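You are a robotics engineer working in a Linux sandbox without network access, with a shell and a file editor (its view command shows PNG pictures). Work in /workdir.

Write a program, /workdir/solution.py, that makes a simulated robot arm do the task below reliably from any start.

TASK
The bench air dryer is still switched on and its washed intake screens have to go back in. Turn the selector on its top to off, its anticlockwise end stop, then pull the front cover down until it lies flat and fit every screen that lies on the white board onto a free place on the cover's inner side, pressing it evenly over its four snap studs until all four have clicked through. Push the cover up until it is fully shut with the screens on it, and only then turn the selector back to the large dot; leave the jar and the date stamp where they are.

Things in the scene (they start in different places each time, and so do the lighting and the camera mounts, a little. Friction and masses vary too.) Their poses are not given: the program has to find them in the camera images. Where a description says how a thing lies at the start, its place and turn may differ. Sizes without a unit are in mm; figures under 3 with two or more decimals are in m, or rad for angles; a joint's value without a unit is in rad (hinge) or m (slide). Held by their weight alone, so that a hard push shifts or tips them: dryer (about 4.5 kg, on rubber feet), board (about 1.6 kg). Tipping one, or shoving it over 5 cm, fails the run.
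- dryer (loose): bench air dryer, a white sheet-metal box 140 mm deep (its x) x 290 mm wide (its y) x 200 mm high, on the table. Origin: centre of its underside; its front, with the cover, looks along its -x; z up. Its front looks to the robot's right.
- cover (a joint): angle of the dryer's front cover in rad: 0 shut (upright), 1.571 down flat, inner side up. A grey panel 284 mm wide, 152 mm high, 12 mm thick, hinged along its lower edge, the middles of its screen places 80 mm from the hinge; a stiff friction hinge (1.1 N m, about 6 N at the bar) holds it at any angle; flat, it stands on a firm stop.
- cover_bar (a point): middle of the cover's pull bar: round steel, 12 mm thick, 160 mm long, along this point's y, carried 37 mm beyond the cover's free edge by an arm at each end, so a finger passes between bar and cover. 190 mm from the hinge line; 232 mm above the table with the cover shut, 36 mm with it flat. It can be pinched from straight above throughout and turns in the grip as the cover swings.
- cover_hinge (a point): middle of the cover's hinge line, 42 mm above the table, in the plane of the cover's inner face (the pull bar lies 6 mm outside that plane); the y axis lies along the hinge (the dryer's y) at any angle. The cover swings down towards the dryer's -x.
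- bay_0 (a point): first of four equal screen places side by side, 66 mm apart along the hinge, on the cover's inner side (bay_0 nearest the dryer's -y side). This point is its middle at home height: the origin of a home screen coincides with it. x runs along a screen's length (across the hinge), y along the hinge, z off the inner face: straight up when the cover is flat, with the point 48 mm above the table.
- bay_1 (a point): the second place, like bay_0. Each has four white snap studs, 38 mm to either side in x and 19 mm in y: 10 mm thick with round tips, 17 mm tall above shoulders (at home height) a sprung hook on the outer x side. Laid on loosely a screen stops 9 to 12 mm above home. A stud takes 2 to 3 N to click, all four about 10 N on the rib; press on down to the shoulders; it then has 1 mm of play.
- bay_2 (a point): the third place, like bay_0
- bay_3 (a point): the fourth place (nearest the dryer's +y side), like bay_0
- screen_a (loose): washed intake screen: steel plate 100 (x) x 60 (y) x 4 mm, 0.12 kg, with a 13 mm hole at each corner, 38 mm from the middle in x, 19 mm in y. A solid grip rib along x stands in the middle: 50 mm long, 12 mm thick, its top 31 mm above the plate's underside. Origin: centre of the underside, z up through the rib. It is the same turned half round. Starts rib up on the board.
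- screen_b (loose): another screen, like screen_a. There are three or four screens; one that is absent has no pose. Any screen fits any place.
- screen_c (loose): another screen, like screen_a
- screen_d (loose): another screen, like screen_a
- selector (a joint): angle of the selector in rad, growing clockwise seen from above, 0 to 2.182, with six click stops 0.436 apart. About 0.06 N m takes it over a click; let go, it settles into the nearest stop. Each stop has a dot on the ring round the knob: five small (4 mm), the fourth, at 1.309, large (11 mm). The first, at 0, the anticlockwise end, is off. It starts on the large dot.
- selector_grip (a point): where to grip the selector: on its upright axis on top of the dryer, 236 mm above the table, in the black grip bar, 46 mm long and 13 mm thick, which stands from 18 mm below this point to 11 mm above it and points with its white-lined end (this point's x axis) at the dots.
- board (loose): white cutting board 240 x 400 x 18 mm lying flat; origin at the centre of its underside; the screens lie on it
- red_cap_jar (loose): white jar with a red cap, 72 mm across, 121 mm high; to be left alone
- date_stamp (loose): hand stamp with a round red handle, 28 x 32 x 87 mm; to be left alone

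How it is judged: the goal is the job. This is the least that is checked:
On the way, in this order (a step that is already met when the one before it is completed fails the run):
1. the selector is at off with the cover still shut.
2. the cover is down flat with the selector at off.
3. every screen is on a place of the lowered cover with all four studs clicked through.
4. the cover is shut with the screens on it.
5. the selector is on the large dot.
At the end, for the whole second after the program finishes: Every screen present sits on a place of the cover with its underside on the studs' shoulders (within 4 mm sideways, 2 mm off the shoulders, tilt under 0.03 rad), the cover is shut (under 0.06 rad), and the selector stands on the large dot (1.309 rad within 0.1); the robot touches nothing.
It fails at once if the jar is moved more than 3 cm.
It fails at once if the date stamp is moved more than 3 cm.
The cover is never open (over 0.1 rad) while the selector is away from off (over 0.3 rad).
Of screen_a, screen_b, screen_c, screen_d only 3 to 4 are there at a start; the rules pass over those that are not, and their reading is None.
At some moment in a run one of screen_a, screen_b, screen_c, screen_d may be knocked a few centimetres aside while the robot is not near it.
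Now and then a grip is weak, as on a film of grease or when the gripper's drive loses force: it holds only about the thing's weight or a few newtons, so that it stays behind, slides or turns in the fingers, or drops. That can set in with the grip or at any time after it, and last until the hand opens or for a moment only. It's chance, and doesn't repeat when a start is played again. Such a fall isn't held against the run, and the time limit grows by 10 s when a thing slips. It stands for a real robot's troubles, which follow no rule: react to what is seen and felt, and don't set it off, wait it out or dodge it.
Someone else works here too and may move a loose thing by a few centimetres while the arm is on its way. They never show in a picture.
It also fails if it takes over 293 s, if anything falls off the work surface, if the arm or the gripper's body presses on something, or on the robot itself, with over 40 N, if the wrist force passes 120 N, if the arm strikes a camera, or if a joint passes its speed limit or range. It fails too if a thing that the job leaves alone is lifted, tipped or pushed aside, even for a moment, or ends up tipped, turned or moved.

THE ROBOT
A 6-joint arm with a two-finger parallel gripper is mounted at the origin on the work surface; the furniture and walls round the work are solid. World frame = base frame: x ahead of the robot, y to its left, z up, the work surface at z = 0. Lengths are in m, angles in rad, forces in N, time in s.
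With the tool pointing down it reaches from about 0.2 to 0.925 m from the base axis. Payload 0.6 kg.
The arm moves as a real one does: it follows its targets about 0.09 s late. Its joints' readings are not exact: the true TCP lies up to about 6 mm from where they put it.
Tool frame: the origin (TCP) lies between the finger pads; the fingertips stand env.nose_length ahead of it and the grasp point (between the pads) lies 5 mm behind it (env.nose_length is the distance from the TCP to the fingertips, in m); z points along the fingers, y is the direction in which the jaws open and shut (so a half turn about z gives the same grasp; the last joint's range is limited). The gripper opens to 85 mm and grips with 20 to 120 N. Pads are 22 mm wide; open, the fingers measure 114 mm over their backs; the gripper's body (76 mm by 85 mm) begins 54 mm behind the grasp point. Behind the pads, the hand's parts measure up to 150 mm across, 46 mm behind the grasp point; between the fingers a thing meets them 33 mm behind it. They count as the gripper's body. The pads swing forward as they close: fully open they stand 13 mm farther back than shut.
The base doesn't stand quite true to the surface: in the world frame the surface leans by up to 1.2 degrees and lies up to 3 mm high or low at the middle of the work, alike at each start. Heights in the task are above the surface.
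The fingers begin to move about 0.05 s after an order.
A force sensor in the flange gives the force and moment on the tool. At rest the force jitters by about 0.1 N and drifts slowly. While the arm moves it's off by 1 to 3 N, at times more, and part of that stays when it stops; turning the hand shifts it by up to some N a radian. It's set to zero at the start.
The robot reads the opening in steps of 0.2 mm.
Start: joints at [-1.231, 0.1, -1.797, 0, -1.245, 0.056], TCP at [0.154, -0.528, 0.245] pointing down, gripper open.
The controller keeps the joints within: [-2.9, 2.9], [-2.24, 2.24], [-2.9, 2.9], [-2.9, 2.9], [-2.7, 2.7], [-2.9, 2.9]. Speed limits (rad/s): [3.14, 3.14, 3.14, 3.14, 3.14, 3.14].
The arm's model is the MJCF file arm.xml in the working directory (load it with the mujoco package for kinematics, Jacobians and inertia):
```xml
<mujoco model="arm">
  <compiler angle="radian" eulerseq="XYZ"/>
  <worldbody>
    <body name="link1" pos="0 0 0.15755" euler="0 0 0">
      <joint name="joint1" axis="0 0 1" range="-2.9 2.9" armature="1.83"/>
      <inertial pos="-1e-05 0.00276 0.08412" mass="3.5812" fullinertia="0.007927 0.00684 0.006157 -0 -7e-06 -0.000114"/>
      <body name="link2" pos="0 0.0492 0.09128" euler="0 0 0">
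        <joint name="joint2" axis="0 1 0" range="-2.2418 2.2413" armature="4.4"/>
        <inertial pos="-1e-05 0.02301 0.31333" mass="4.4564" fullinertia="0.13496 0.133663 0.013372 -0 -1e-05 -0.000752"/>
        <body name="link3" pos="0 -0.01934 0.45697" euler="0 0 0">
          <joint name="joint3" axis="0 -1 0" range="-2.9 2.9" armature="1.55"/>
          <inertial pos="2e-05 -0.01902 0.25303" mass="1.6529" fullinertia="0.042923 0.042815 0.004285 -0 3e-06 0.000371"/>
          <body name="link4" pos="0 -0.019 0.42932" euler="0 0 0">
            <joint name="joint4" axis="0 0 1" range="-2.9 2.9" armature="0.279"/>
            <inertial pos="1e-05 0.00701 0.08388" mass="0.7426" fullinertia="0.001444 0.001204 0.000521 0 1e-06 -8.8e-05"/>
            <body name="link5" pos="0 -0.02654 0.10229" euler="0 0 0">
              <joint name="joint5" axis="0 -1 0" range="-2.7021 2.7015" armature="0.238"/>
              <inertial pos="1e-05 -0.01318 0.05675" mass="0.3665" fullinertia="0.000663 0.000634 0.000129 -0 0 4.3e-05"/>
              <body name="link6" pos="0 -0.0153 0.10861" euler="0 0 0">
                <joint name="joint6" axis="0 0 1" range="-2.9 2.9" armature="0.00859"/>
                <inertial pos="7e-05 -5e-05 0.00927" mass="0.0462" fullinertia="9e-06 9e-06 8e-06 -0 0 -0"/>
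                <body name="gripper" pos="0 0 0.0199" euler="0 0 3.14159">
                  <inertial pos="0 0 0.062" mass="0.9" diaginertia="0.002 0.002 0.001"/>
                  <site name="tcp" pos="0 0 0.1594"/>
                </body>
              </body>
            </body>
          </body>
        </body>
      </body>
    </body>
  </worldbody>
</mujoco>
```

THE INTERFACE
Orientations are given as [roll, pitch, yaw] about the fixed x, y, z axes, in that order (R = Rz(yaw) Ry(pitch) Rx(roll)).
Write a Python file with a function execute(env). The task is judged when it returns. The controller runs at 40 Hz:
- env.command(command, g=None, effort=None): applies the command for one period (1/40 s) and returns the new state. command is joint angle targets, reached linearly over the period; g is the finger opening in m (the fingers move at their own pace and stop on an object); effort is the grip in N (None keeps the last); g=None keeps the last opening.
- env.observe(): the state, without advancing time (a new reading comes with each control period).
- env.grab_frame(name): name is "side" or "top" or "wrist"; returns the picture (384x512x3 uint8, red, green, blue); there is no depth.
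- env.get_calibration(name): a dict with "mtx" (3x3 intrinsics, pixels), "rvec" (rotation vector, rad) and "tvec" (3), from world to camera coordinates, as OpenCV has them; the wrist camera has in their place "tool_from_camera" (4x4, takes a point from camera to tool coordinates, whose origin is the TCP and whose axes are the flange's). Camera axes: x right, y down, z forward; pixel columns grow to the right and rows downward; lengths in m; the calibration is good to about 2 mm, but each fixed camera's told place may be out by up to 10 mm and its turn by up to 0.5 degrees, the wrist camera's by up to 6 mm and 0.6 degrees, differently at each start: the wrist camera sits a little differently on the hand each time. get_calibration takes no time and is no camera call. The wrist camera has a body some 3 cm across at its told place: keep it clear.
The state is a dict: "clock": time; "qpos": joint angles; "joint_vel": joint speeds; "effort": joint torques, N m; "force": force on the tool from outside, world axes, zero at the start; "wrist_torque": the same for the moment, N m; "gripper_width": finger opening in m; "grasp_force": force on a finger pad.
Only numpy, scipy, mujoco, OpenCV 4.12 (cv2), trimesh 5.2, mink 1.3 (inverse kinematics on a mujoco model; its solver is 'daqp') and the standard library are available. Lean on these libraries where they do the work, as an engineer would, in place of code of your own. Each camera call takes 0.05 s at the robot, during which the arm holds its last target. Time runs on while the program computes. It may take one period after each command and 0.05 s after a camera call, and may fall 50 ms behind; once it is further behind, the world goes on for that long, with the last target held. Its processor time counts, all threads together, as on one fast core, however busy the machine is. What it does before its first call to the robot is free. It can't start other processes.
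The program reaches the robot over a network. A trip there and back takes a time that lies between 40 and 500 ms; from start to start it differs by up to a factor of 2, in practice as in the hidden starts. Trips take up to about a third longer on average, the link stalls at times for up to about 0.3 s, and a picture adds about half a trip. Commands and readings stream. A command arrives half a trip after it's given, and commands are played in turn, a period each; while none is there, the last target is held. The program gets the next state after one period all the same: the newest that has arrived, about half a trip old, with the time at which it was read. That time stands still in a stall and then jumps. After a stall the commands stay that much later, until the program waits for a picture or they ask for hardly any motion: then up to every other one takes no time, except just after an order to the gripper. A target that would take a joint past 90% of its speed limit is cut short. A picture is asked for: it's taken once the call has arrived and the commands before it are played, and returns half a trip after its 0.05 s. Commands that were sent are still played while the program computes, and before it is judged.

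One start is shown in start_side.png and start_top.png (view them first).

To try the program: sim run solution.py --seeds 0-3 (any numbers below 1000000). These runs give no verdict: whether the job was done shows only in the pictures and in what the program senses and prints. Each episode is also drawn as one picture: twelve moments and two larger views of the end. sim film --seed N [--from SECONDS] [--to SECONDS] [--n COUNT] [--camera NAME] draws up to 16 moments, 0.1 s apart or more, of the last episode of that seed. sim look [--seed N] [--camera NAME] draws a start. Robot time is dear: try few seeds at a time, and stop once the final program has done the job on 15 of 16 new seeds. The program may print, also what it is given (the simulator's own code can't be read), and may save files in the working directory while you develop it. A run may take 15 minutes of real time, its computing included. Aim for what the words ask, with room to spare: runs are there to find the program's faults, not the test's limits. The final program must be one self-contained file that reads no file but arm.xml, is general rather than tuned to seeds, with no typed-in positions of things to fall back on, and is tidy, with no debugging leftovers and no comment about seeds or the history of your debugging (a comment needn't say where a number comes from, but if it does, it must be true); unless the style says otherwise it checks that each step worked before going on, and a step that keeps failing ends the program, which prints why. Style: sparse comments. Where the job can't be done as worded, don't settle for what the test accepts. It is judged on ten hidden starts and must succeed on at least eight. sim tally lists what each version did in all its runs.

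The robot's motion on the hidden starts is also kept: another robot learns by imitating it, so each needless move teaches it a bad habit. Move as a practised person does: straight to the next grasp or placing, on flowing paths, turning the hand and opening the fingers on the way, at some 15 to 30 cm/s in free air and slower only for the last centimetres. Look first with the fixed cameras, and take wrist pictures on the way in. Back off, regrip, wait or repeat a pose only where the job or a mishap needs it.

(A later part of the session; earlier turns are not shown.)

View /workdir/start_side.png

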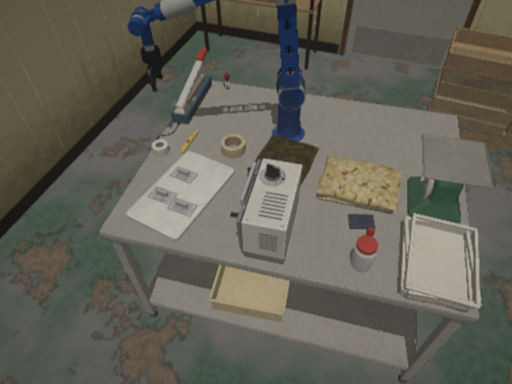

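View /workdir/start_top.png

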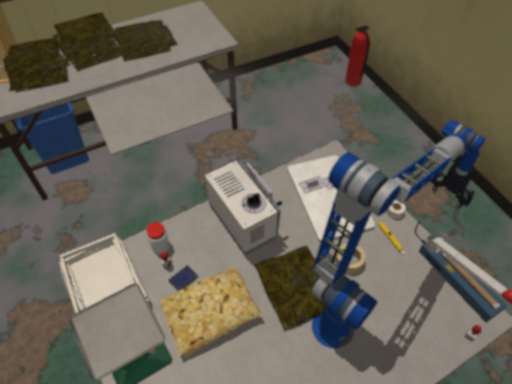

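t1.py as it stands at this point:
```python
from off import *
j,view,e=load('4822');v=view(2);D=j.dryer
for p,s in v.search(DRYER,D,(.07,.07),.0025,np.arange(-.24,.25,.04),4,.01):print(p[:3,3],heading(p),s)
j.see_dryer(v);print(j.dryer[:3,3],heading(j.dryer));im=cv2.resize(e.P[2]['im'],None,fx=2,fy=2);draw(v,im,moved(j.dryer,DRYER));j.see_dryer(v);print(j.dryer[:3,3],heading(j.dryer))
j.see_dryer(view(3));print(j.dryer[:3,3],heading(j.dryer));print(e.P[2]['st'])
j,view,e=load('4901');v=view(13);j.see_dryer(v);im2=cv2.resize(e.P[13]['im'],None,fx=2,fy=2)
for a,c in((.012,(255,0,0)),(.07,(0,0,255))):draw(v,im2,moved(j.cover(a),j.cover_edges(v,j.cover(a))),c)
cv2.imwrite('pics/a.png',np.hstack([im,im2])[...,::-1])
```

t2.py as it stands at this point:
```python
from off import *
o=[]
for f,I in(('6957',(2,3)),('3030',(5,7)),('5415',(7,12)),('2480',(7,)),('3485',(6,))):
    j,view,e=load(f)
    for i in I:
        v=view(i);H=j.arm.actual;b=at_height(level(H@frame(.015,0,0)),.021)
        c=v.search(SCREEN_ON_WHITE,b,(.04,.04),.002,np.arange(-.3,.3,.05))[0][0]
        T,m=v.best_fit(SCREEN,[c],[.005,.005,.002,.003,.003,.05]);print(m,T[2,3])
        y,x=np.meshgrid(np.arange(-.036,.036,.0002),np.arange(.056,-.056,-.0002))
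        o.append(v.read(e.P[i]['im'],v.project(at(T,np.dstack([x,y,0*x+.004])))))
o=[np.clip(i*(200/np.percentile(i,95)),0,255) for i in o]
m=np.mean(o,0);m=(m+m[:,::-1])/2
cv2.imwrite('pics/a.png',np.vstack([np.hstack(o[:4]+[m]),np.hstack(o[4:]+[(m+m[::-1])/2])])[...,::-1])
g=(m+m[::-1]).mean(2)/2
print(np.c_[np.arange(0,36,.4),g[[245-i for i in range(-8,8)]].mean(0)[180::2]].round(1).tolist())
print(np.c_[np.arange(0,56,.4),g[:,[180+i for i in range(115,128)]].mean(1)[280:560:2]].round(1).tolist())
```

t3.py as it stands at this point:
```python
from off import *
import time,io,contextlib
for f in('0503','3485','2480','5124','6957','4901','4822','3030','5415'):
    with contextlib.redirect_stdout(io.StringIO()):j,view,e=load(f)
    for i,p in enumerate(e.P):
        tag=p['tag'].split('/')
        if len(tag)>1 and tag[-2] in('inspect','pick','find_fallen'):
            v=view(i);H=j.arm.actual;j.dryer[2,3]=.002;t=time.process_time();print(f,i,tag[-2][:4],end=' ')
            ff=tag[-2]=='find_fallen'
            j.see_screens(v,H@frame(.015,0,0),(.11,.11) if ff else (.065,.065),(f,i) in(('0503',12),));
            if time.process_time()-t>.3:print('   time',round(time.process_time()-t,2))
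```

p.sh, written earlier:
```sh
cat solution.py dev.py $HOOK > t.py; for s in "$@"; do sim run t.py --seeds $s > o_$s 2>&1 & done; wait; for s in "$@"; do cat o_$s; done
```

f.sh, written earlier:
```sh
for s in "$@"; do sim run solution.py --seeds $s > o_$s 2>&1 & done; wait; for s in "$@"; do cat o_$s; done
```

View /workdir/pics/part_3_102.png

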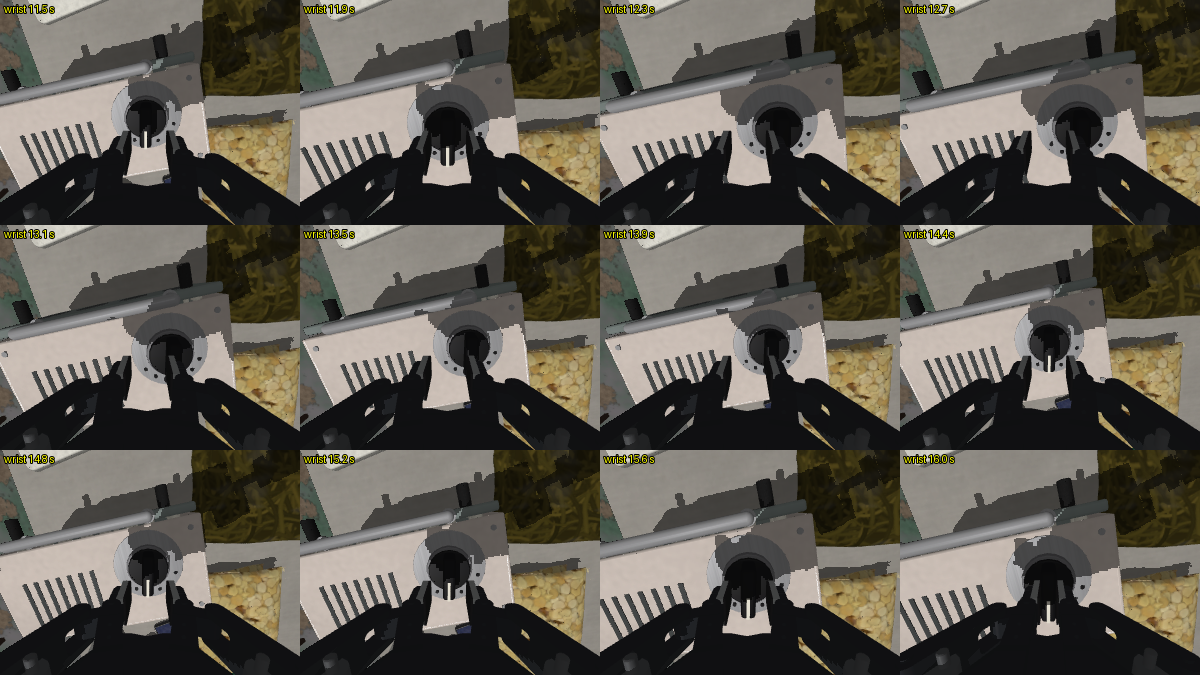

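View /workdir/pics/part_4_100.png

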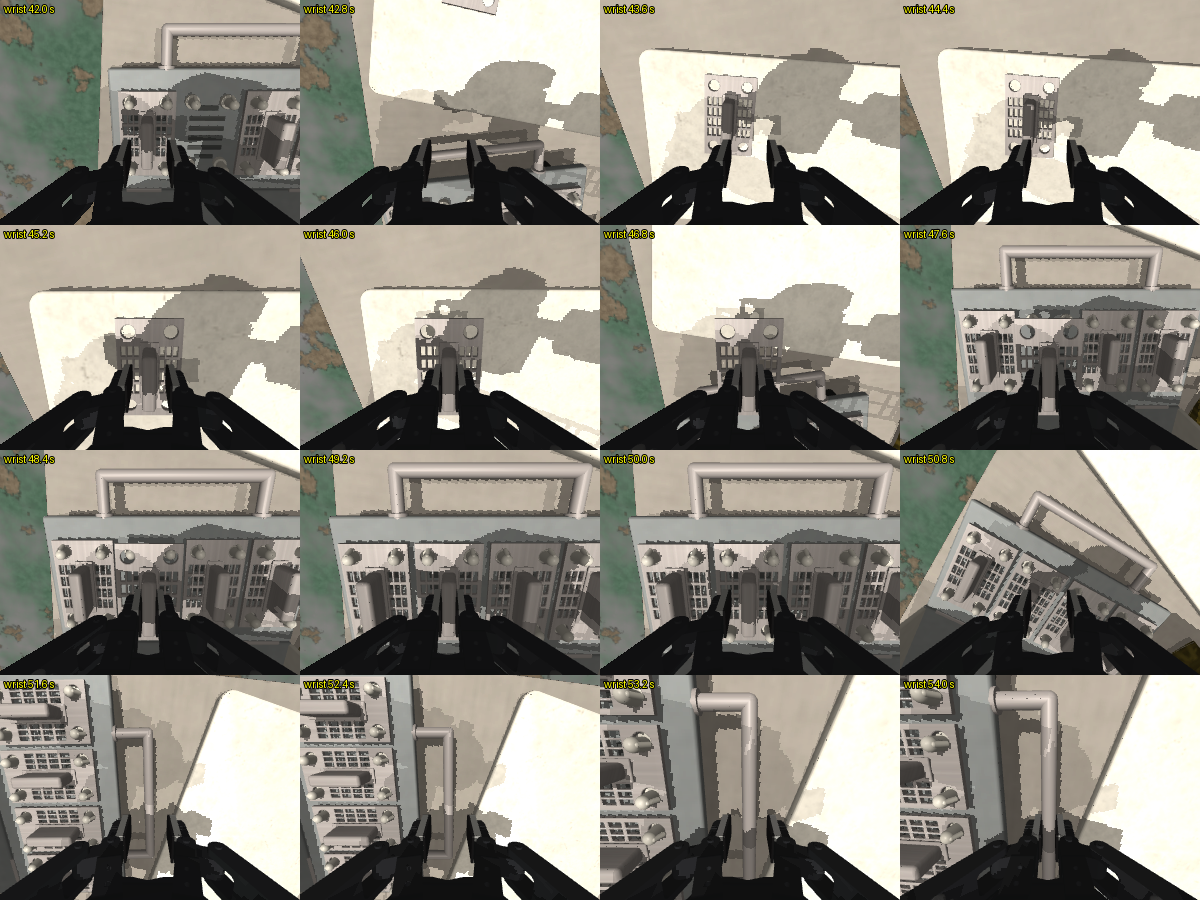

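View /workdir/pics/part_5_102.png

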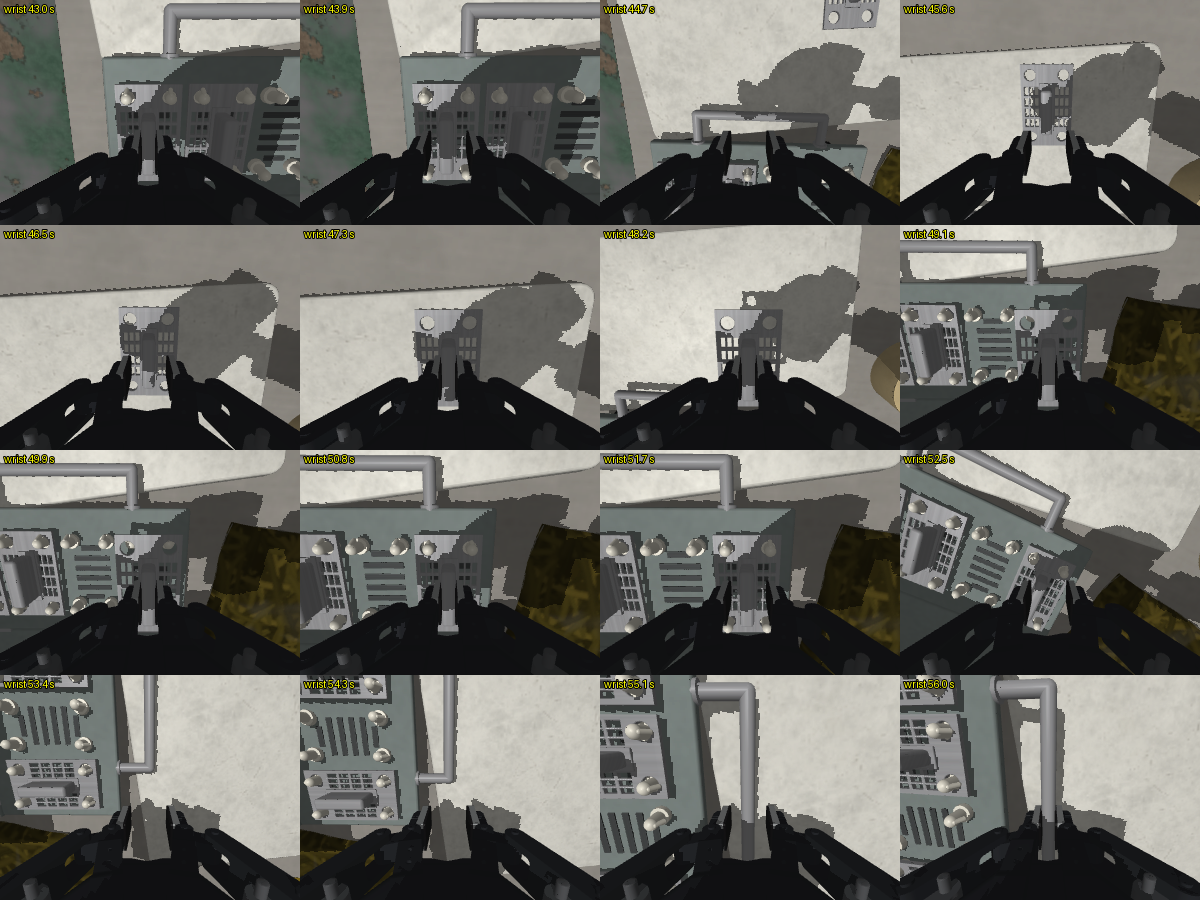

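```bash
cd /workdir && sh f.sh 104 105 106 107
```

```text
seed 104: ran (52.2 s, 2.38 s of it while the program computed)
  peaks (forces smoothed over 0.04 s; joint_speed as a share of its limit): {'wrist_N': 22.75, 'joint_speed': 0.51}; upsets: ['screen_b knocked at 27.9 s']
  printed:
    done: the screens are in, the cover is shut, the selector is on the large dot
seed 104 drawn, picture: /workdir/pics/film_51_104.png
1 run
seed 105: ran (64.65 s, 3.53 s of it while the program computed)
  peaks (forces smoothed over 0.04 s; joint_speed as a share of its limit): {'wrist_N': 33.54, 'joint_speed': 0.51}; upsets: ['screen_b knocked at 25.3 s', 'dryer was moved 29 mm at 25.7 s']
  printed:
    a screen slipped from the fingers
    a screen did not go home
    a screen did not go home
    done: the screens are in, the cover is shut, the selector is on the large dot
seed 105 drawn, picture: /workdir/pics/film_50_105.png
1 run
seed 106: ran (60.45 s, 2.44 s of it while the program computed)
  peaks (forces smoothed over 0.04 s; joint_speed as a share of its limit): {'wrist_N': 19.03, 'joint_speed': 0.51}; upsets: ['screen_b knocked at 40.2 s']
  printed:
    done: the screens are in, the cover is shut, the selector is on the large dot
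seed 106 drawn, picture: /workdir/pics/film_48_106.png
1 run
seed 107: ran (53.44 s, 2.37 s of it while the program computed)
  peaks (forces smoothed over 0.04 s; joint_speed as a share of its limit): {'wrist_N': 17.56, 'joint_speed': 0.51}; upsets: ['screen_c knocked at 47.7 s']
  printed:
    done: the screens are in, the cover is shut, the selector is on the large dot
seed 107 drawn, picture: /workdir/pics/film_49_107.png
1 run
```

```bash
cd /workdir && sim film --seed 105 --camera wrist --from 23 --to 38 --n 16; sim film --seed 105 --camera wrist --from 49 --to 64.6 --n 8;  sim film --seed 104 --camera wrist --from 37 --to 52.2 --n 8; sim film --seed 106 --camera wrist --from 45 --to 60.4 --n 8; sim film --seed 107 --camera wrist --from 38 --to 53.4 --n 8
```

```text
picture: /workdir/pics/part_6_105.png
picture: /workdir/pics/part_7_105.png
picture: /workdir/pics/part_8_104.png
picture: /workdir/pics/part_9_106.png
picture: /workdir/pics/part_10_107.png
```

```bash
cd /workdir && python -c "
import cv2,numpy as np
cv2.imwrite('pics/a.png',np.vstack([cv2.imread('pics/part_%s.png'%p) for p in ('7_105','8_104','9_106','10_107')]))"
```

View /workdir/pics/part_6_105.png

View /workdir/pics/a.png

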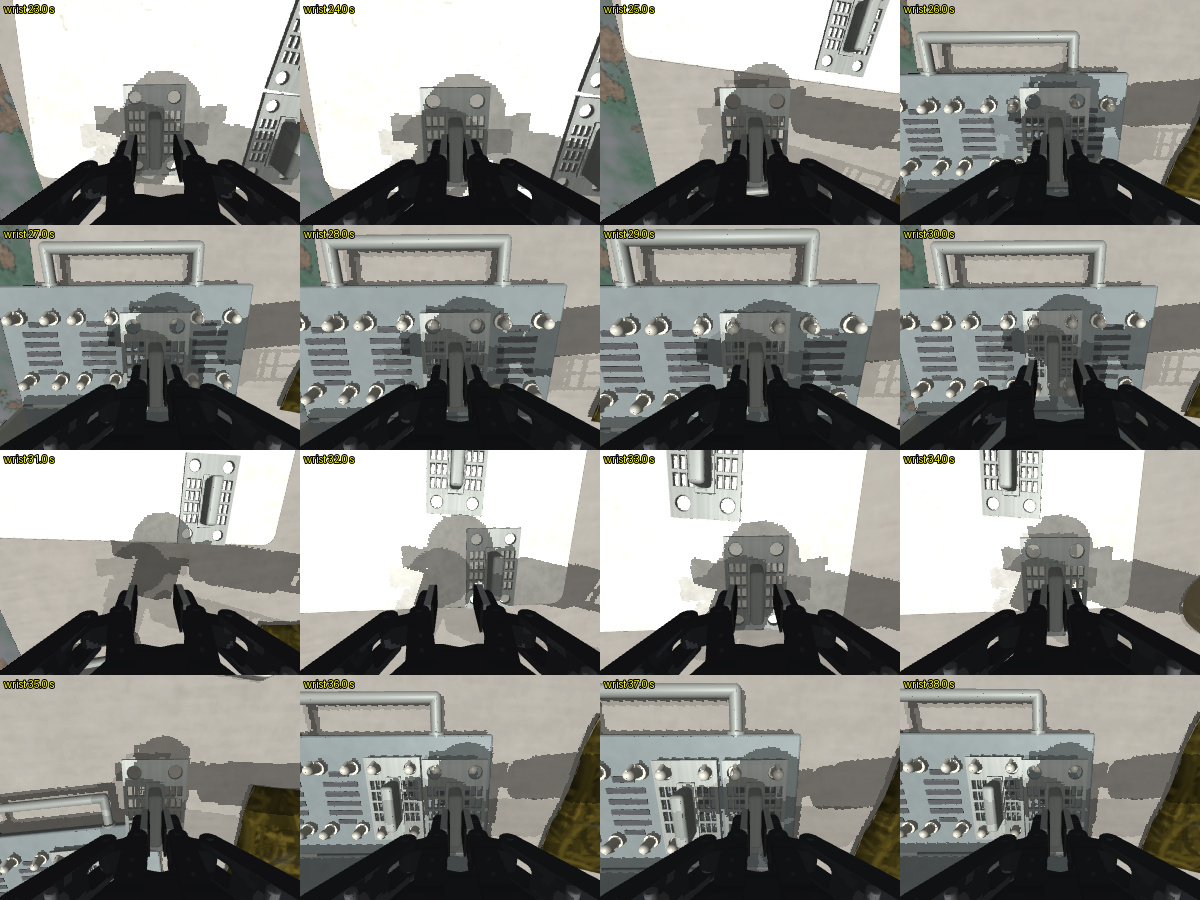

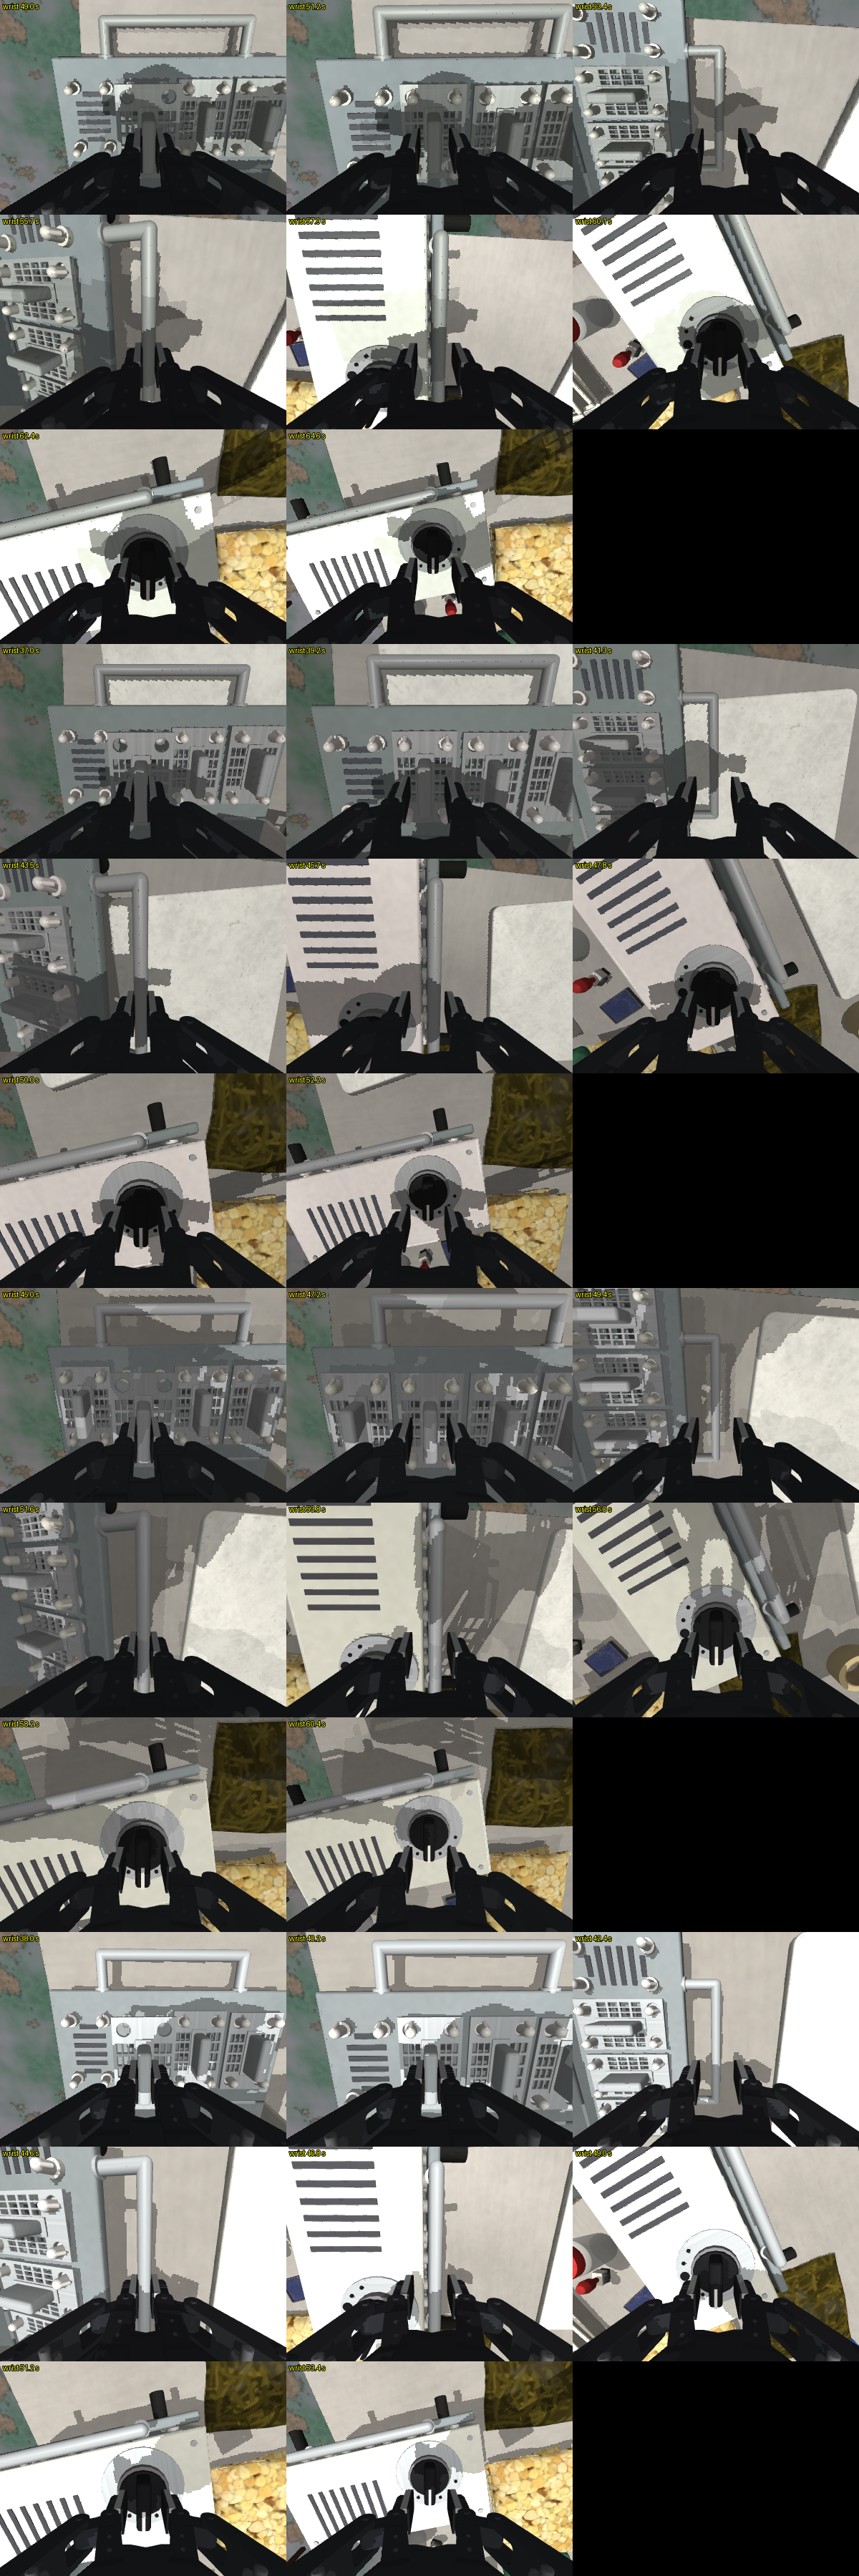

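```bash
cd /workdir && sim film --seed 105 --camera wrist --from 35.6 --to 43.5 --n 16; python -c "
import cv2,numpy as np,glob
ims=[cv2.imread(glob.glob('pics/film_*_%d.png'%s)[0]) for s in (104,105,106,107)]
cv2.imwrite('pics/a.png',cv2.resize(np.vstack([np.hstack([i[:225,:300] for i in ims]),np.hstack([i[450:675,900:] for i in ims])]),None,fx=1.3,fy=1.3))"; cat dev.py
```

View /workdir/pics/part_11_105.png

View /workdir/pics/a.png

```text
picture: /workdir/pics/part_11_105.png

import pickle as _p, os as _o, sys as _s
class _Env:
    def __init__(s,e): s.e=e;s.pics=[];s.log=[];s.nose_length=e.nose_length
    def observe(s): return s.e.observe()
    def get_calibration(s,n): return s.e.get_calibration(n)
    def _tag(s):
        f=_s._getframe(2);o=[]
        while f and f.f_code.co_name!='execute' and len(o)<9:o.append(f.f_code.co_name);f=f.f_back
        return '/'.join(x for x in o[::-1] if x not in('step','_ex','run','attempt','<lambda>'))
    def command(s,q,g=None,effort=None):
        st=s.e.command(q,g,effort);s.log.append((s._tag(),np.array(q),g,st));return st
    def grab_frame(s,n):
        im=s.e.grab_frame(n);st=s.e.observe();s.pics.append(dict(tag='%d %.1f %s'%(len(s.pics),st['clock'],s._tag()),name=n,im=im,st=st,cal=s.e.get_calibration(n)));return im
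_ex=execute
def execute(env):
    e=_Env(env);k='%04d'%(int(abs(env.get_calibration('side')['tvec']).sum()*1e6)%10000);print('id',k)
    try:_ex(e)
    finally:_p.dump((e.pics,e.log),open(f'data/r{k}.pkl','wb'))
```

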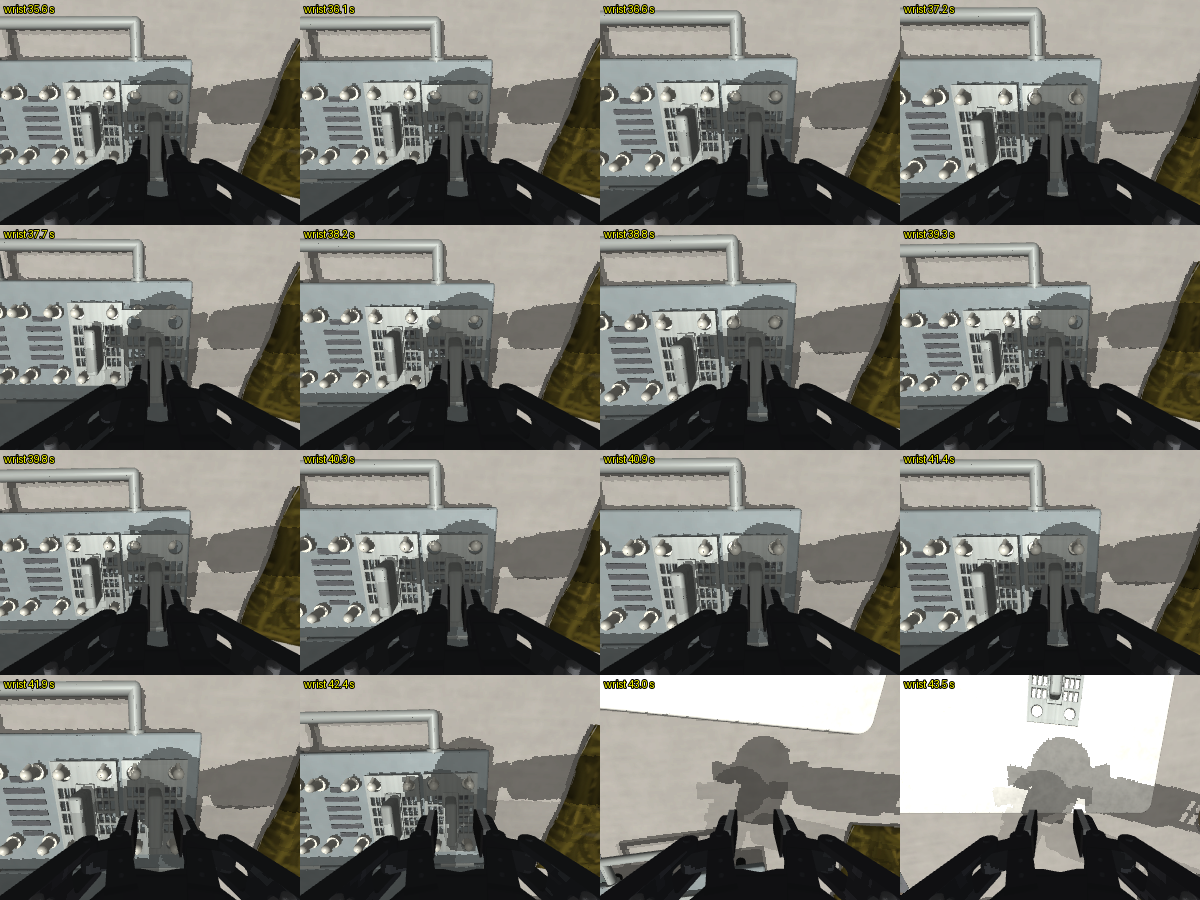

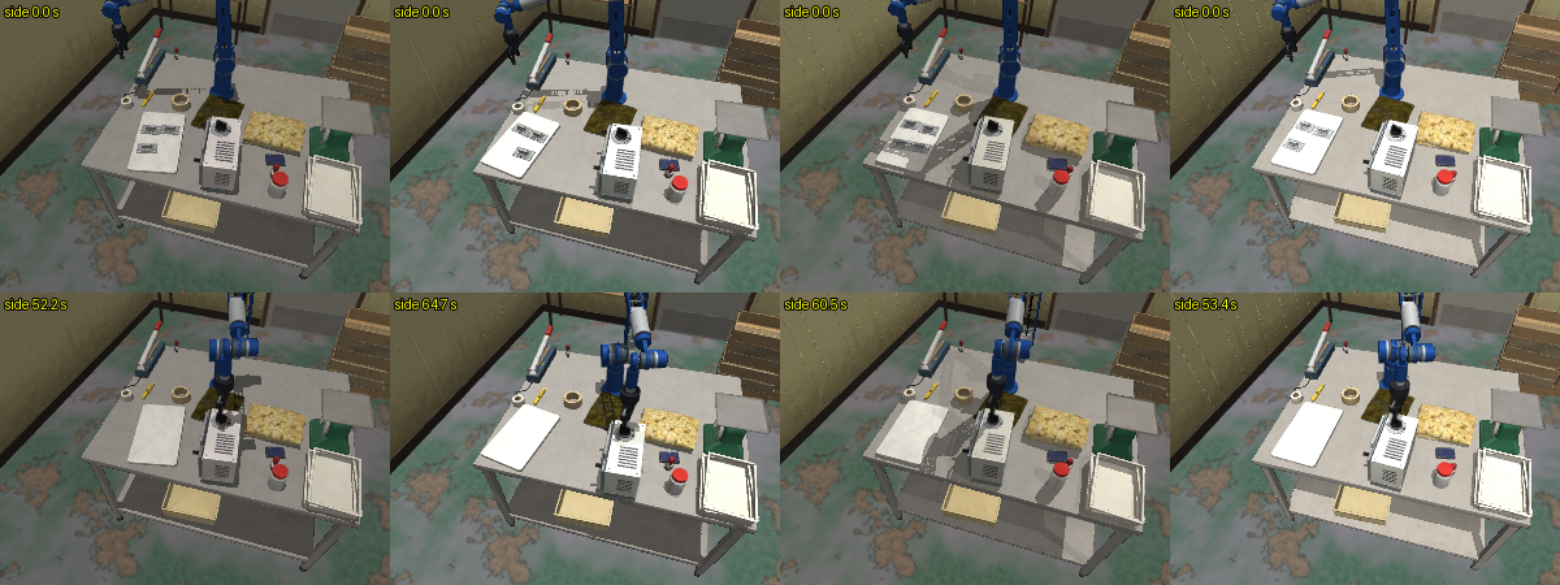

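```bash
cd /workdir && cat off.py; cat > hook2.py <<'E'

_sh=Job.see_held
def _see_held(self,view,held):
    r=_sh(self,view,held)
    if r is not None: print('%.1f held'%self.arm.state['clock'],(r[:3,3]*1e3).round(1),round(heading(r),3),round(tilt(r),3))
    return r
Job.see_held=_see_held
_sl=Job.see_lowered_cover
def _slc(self,view,**k):
    d=self.dryer.copy();_sl(self,view,**k)
    view_=view
    print('%.1f cover'%self.arm.state['clock'],(at(self.cover(),BAYS[3])*1e3).round(1),round(heading(self.dryer),4),self.filled, round(view.match(self.cover_edges(view,self.cover()),self.cover()),2))
    _p.dump((d,self.dryer,self.filled,self.mount),open('data/c_%d.pkl'%(len(self.env.pics)-1),'wb'))
Job.see_lowered_cover=_slc
_pr=Job.press
def _press(self,home,slack=0):
    r=_pr(self,home,slack);print('  press',r,(home[:3,3]*1e3).round(1),self.force().round(1),round((self.arm.actual-home)[2,3]*1e3,1));return r
Job.press=_press
E
HOOK=hook2.py sh p.sh 105
```

```text
from solution import *
import solution,pickle
np.set_printoptions(precision=3,suppress=True,linewidth=200,legacy='1.25')
class Fake:
    def __init__(s,f):
        s.P,s.L=pickle.load(open(f'data/r{f}.pkl','rb'));s.i=0;s.st=s.P[0]['st']
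    def observe(s):return s.st
    def get_calibration(s,n):return next(p['cal'] for p in s.P if p['name']==n)
    def grab_frame(s,n):p=s.P[s.i];s.i+=1;s.st=p['st'];return p['im']
    def command(s,*a):return s.st
def load(f):
    e=Fake(f);j=Job(e)
    def view(i):e.i=i;return j.look()
    return j,view,e
def draw(v,im,model,col=(255,0,0),s=2):
    for u in v.project(model[:,:3]):cv2.circle(im,tuple(((u+.5)*s).astype(int)),1,col,-1)
seed 105: ran (64.6 s, 2.99 s of it while the program computed)
  peaks (forces smoothed over 0.04 s; joint_speed as a share of its limit): {'wrist_N': 15.81, 'joint_speed': 0.51}; upsets: ['screen_b knocked at 28.8 s', 'dryer was moved 29 mm at 29.4 s']
  printed:
    id 6421
    15.9 cover [461.1  22.2  48. ] 1.7151 [] 0.81
    a screen slipped from the fingers
    a screen slipped from the fingers
    29.9 held [ -0.    0.  -20.7] 0.0 0.0
    29.9 cover [483.8  40.2  49.4] 1.717 [] 0.91
    30.9 held [  0.1   0.1 -21. ] -0.0 0.0
    30.9 cover [484.   40.5  49.3] 1.7175 [] 0.84
      press True [549.2  50.2  70.4] [-3.9 -0.2 17.2] 0.0
    39.4 held [ -0.4   0.1 -22.1] 0.001 0.0
    39.4 cover [484.2  40.2  49.2] 1.7185 [2] 0.89
      press True [484.2  39.8  71.3] [-3.9  0.  16.6] -0.4
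    48.8 held [ -0.8   0.1 -21.2] 0.001 0.0
    48.8 cover [484.6  40.6  49.1] 1.7151 [2, 3] 0.76
      press True [615.3  58.8  70.3] [-3.6 -0.2 15.8] 0.5
    53.1 cover [484.6  41.1  49.1] 1.7116 [2, 3, 1] 0.71
    done: the screens are in, the cover is shut, the selector is on the large dot
seed 105 drawn, picture: /workdir/pics/film_52_105.png
1 run
```

```bash
cd /workdir && python -c "
import cv2,numpy as np
i=cv2.imread('pics/part_11_105.png')
c=lambda k:cv2.resize(i[k//4*225+50:k//4*225+150,k%4*300+95:k%4*300+215],None,fx=4,fy=4,interpolation=cv2.INTER_CUBIC)
cv2.imwrite('pics/a.png',cv2.convertScaleAbs(np.vstack([np.hstack([c(k) for k in r]) for r in ((1,3,5),(6,8,9))]),alpha=1.5))"
cat > t1.py <<'E'
from off import *
j,view,e=load('6421')
idx=[i for i,p in enumerate(e.P) if 'install' in p['tag']]
print([e.P[i]['tag'] for i in idx])
rng=np.random.default_rng(0)
import os
for i in idx:
    if not os.path.exists('data/c_%d.pkl'%i): continue
    d0,d1,filled,_=pickle.load(open('data/c_%d.pkl'%i,'rb'))
    print(e.P[i]['tag'])
    for k in range(8):
        j.dryer=d1@frame(*rng.normal(0,[.001,.001,.0003,.003]));j.filled=list(filled);j.angle=FLAT
        v=view(i)
        h0=frame(*rng.normal(0,[.001,.0002,.0007]))@frame(0,0,-.021)
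        h=j.see_held(v,h0)
        j.see_lowered_cover(v)
        print((h[:3,3]*1e3).round(1),round(heading(h),3),round(tilt(h),3),round(view(i).match(SCREEN,j.arm.actual@h),2),(at(j.cover(),BAYS[3])*1e3).round(1),round(heading(j.dryer),3))
E
python t1.py
```

View /workdir/pics/a.png

```text
['9 29.9 fit_screens/install/look', '10 30.9 fit_screens/install/look', '12 39.4 fit_screens/install/look', '14 48.8 fit_screens/install/look']
9 29.9 fit_screens/install/look
[ -0.    0.  -20.7] 0.0 0.0 0.8 [483.8  40.2  49.4] 1.717
[ -0.    0.  -20.7] 0.0 0.0 0.8 [483.8  40.2  49.4] 1.717
[ -0.    0.  -20.7] 0.0 0.0 0.81 [483.8  40.2  49.4] 1.717
[ -0.    0.  -20.7] 0.001 0.0 0.8 [483.8  40.2  49.4] 1.717
[ -0.    0.1 -20.6] 0.0 0.0 0.8 [483.8  40.2  49.4] 1.717
[ -0.    0.  -20.7] 0.0 0.0 0.81 [483.8  40.2  49.4] 1.717
[ -0.    0.1 -20.7] 0.0 0.0 0.8 [483.8  40.2  49.4] 1.717
[ -0.    0.1 -20.7] 0.0 0.0 0.81 [483.8  40.2  49.4] 1.717
10 30.9 fit_screens/install/look
[  0.   0. -21.] -0.0 0.0 0.86 [484.   40.5  49.3] 1.718
[  0.1   0.1 -21. ] -0.0 0.0 0.86 [484.   40.5  49.3] 1.718
[  0.1   0.1 -21. ] -0.0 0.0 0.86 [484.   40.5  49.3] 1.718
[  0.1   0.1 -21. ] 0.0 0.0 0.86 [484.   40.5  49.3] 1.718
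[  0.    0.1 -21.1] -0.0 0.0 0.88 [484.   40.5  49.3] 1.718
[  0.1   0.1 -21. ] -0.0 0.0 0.88 [484.   40.5  49.3] 1.718
[  0.1   0.  -21. ] 0.0 0.0 0.88 [484.   40.5  49.3] 1.718
[  0.1   0.1 -21. ] -0.0 0.0 0.86 [484.   40.5  49.3] 1.718
12 39.4 fit_screens/install/look
[ -0.4   0.1 -22. ] 0.001 0.0 0.79 [484.3  40.2  49.3] 1.719
[ -0.4   0.1 -22.1] 0.001 0.0 0.79 [484.3  40.2  49.3] 1.719
[ -0.4   0.1 -22.1] 0.001 0.0 0.79 [484.5  40.2  48.9] 1.719
[ -0.4   0.1 -22. ] 0.001 0.0 0.79 [484.3  40.2  49.4] 1.719
[ -0.4   0.1 -22.1] 0.001 0.0 0.8 [484.3  40.2  49.2] 1.719
[ -0.4   0.1 -22. ] 0.001 0.0 0.79 [484.3  40.2  49.4] 1.719
[ -0.4   0.1 -22.1] 0.001 0.0 0.78 [484.4  40.2  49.1] 1.719
[ -0.4   0.1 -22.1] 0.001 0.0 0.79 [484.4  40.2  49. ] 1.719
14 48.8 fit_screens/install/look
[ -0.8   0.1 -21.2] 0.001 0.0 0.82 [484.7  40.6  49.3] 1.715
[ -0.8   0.1 -21.2] 0.001 0.0 0.82 [484.7  40.6  49.2] 1.715
[ -0.8   0.1 -21.2] 0.001 0.0 0.83 [484.6  40.6  49. ] 1.715
[ -0.8   0.1 -21.2] 0.001 0.0 0.82 [484.6  40.7  48.9] 1.715
[ -0.8   0.1 -21.3] 0.001 0.0 0.83 [484.6  40.6  49. ] 1.715
[ -0.8   0.1 -21.2] 0.001 0.0 0.82 [484.6  40.6  49. ] 1.715
[ -0.8   0.1 -21.2] 0.001 0.0 0.82 [484.6  40.6  48.9] 1.715
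[ -0.8   0.1 -21.2] 0.001 0.0 0.83 [484.8  40.6  49.7] 1.716
```

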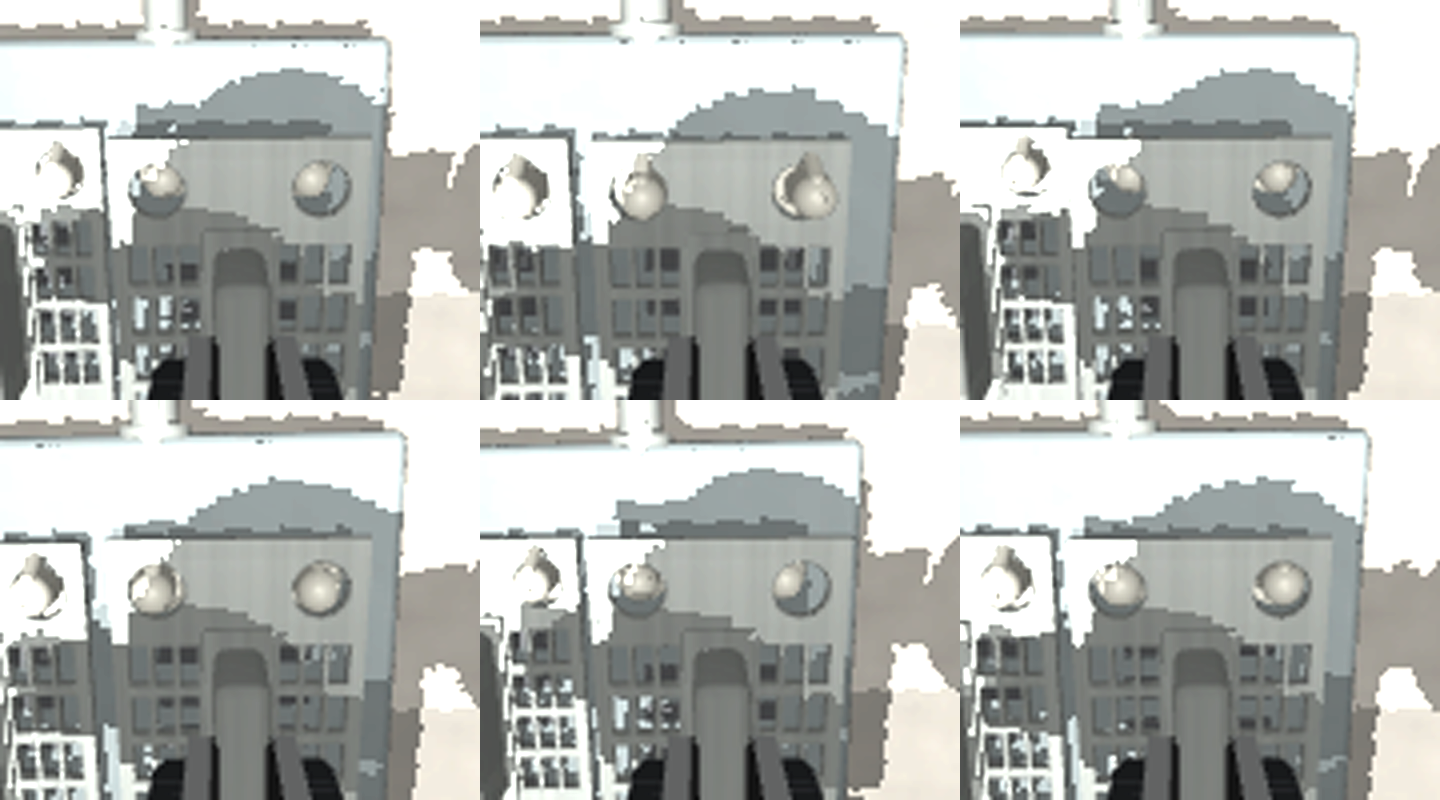

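```bash
cd /workdir && cat > t2.py <<'E'
from off import *
import glob,os
fs=sorted(glob.glob('data/r*.pkl'),key=os.path.getmtime)[-14:]
class E:
    def observe(s):return dict(qpos=np.zeros(6))
arm=Arm(E(),mujoco.MjModel.from_xml_path('arm.xml'))
for f in fs:
    P,L=pickle.load(open(f,'rb'))
    ck=np.array([l[3]['clock'] for l in L]);o=[];v=[]
    for p in P[2:]:
        k=np.searchsorted(ck,p['st']['clock']-1e-6)-1
        o.append(norm(arm.fk(L[k][1])[:3,3]-arm.fk(p['st']['qpos'])[:3,3])*1e3);v.append(abs(p['st']['joint_vel']).max())
    print(f,np.round(o,1),round(max(v),3))
E
python t2.py
cat > t3.py <<'E'
from off import *
j,view,e=load('6421')
rng=np.random.default_rng(0)
for i in (12,14):
    d0,d1,filled,_=pickle.load(open('data/c_%d.pkl'%i,'rb'))
    for k in range(14):
        j.dryer=d1@frame(*rng.normal(0,[.002,.002,.0001,.01]));j.filled=list(filled);j.angle=FLAT
        v=view(i)
        h0=frame(*rng.normal(0,[.002,.0002,.002]))@frame(0,0,-.021)
        h=j.see_held(v,h0)
        j.see_lowered_cover(v)
        print((h[:3,3]*1e3).round(1),round(heading(h),3),round(tilt(h),3),round(view(i).match(SCREEN,j.arm.actual@h),2),(at(j.cover(),BAYS[3])*1e3).round(1),round(heading(j.dryer),3))
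E
python t3.py
```

```text
data/r4822.pkl [0.6 0.7 0.3 0.7 0.3 0.6 0.2 0.6 0.2 0.3 0.3 0.5 1.  0.6] 0.007
data/r3485.pkl [0.4 0.2 0.5 0.5 0.7 0.4 0.7 0.4 0.6 0.3 0.4 0.3 1.2 1.1 0.8] 0.007
data/r0503.pkl [0.4 0.3 0.9 0.6 0.3 0.6 0.7 0.4 0.8 0.4 0.9 0.4 0.6 0.8 1.1 0.6] 0.01
data/r6208.pkl [0.6 0.2 0.6 0.4 0.6 0.3 0.6 0.3 0.4 0.5 0.6 0.3 1.3 1.1 0.6] 0.006
data/r2480.pkl [0.4 0.3 0.6 0.4 0.5 0.2 0.7 0.4 0.5 0.6 0.6 0.3 1.3 1.3 0.7] 0.008
data/r3261.pkl [0.4 0.4 1.  0.6 0.2 0.4 0.4 0.4 0.5 0.2 0.3 0.5 0.7 0.5 1.3 1.1 0.7] 0.006
data/r8895.pkl [0.4 0.3 0.6 0.6 0.6 0.4 0.5 0.7 0.3 0.6 0.2 0.6 0.5 0.8 0.9 0.5 0.6] 0.006
data/r3030.pkl [0.4 0.7 0.7 0.4 0.6 0.7 0.2 0.6 0.4 0.3 0.6 0.5 1.3 0.3 1.1 0.7] 0.006
data/r6957.pkl [0.4 0.4 0.6 0.7 0.5 0.3 1.2 0.8 0.7 0.5 0.3 0.1 0.7 0.1 0.8 1.1 1.  0.8 1.1 0.6] 0.009
data/r7206.pkl [0.4 0.2 0.4 0.6 0.4 0.6 0.2 0.6 0.3 0.7 0.7 0.8 1.1 0.6] 0.009
data/r2015.pkl [0.4 0.2 0.8 0.5 0.3 0.7 0.6 0.8 0.7 0.1 0.3 0.8 1.1 0.6] 0.008
data/r5415.pkl [0.4 0.3 0.7 0.6 0.9 0.6 0.6 0.6 0.5 0.5 0.4 0.4 0.5 0.6 0.3 1.1 1.1 0.7] 0.007
data/r5124.pkl [0.4 0.3 0.6 0.4 0.6 0.3 0.5 0.4 0.6 0.7 0.6 0.8 0.6 0.8 0.4 0.2 1.1 0.7] 0.008
data/r6421.pkl [0.4 0.3 0.6 0.4 0.4 0.7 1.3 0.3 0.4 0.5 0.3 0.7 0.3 1.1 1.1 0.7] 0.007
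[ -0.4   0.1 -22. ] 0.001 0.0 0.79 [484.3  40.2  49.2] 1.719
[ -0.4   0.1 -22.1] 0.001 0.0 0.79 [484.3  40.2  49. ] 1.719
[ -0.4   0.1 -22.1] 0.001 0.0 0.8 [484.4  40.2  49. ] 1.719
[ -0.4   0.1 -22.1] 0.001 0.0 0.79 [484.3  40.2  49.1] 1.719
[ -0.4   0.1 -22.1] 0.001 0.0 0.79 [484.4  40.2  49. ] 1.719
[ -0.4   0.1 -22. ] 0.001 0.0 0.79 [484.3  40.2  49.1] 1.719
[ -0.4   0.1 -22. ] 0.001 0.0 0.8 [484.3  40.2  49.1] 1.719
[ -0.4   0.1 -22. ] 0.001 0.0 0.79 [484.3  40.2  49. ] 1.719
[ -0.4   0.1 -22. ] 0.001 0.0 0.79 [484.3  40.2  49. ] 1.719
[  0.3   0.1 -24.6] 0.001 0.09 0.82 [484.4  40.2  49. ] 1.719
[  0.5   0.1 -24.5] 0.002 0.099 0.82 [484.3  40.2  49.2] 1.718
[ -0.4   0.1 -22.1] 0.001 0.0 0.79 [484.1  40.2  49.3] 1.719
[ -0.4   0.1 -22.1] 0.001 0.0 0.79 [484.3  40.2  49.2] 1.719
[ -0.4   0.1 -22.1] 0.001 0.0 0.79 [484.3  40.2  49.1] 1.719
[ -0.8   0.1 -21.2] 0.001 0.0 0.82 [484.6  40.6  49.1] 1.715
[ -0.8   0.1 -21.2] 0.001 0.0 0.83 [484.6  40.6  49.1] 1.715
[ -0.7   0.1 -21.1] 0.0 0.0 0.83 [484.6  40.6  49.1] 1.715
[ -0.8   0.1 -21.3] 0.001 0.0 0.83 [484.6  40.6  49.1] 1.715
[ -0.8   0.1 -21.2] 0.001 0.0 0.82 [484.6  40.6  49. ] 1.715
[ -0.8   0.1 -21.2] 0.001 0.0 0.82 [484.6  40.6  49.1] 1.715
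[ -0.6   0.1 -21.9] -0.0 0.0 0.8 [484.6  40.6  49.1] 1.715
[ -0.8   0.1 -21.2] 0.001 0.0 0.83 [484.6  40.6  49.1] 1.715
[ -0.8   0.  -21.2] 0.001 0.0 0.83 [484.6  40.6  49.1] 1.715
[ -0.8   0.1 -21.3] 0.001 0.0 0.83 [484.6  40.6  49. ] 1.715
[ -0.8   0.1 -21.2] 0.0 0.0 0.83 [484.6  40.6  49.1] 1.715
[ -0.8   0.1 -21.3] 0.001 0.0 0.83 [484.6  40.6  49.1] 1.715
[ -0.8   0.1 -21.2] 0.0 0.0 0.83 [484.6  40.6  49. ] 1.715
[ -0.8   0.1 -21.1] 0.0 0.0 0.83 [484.6  40.6  49. ] 1.715
```

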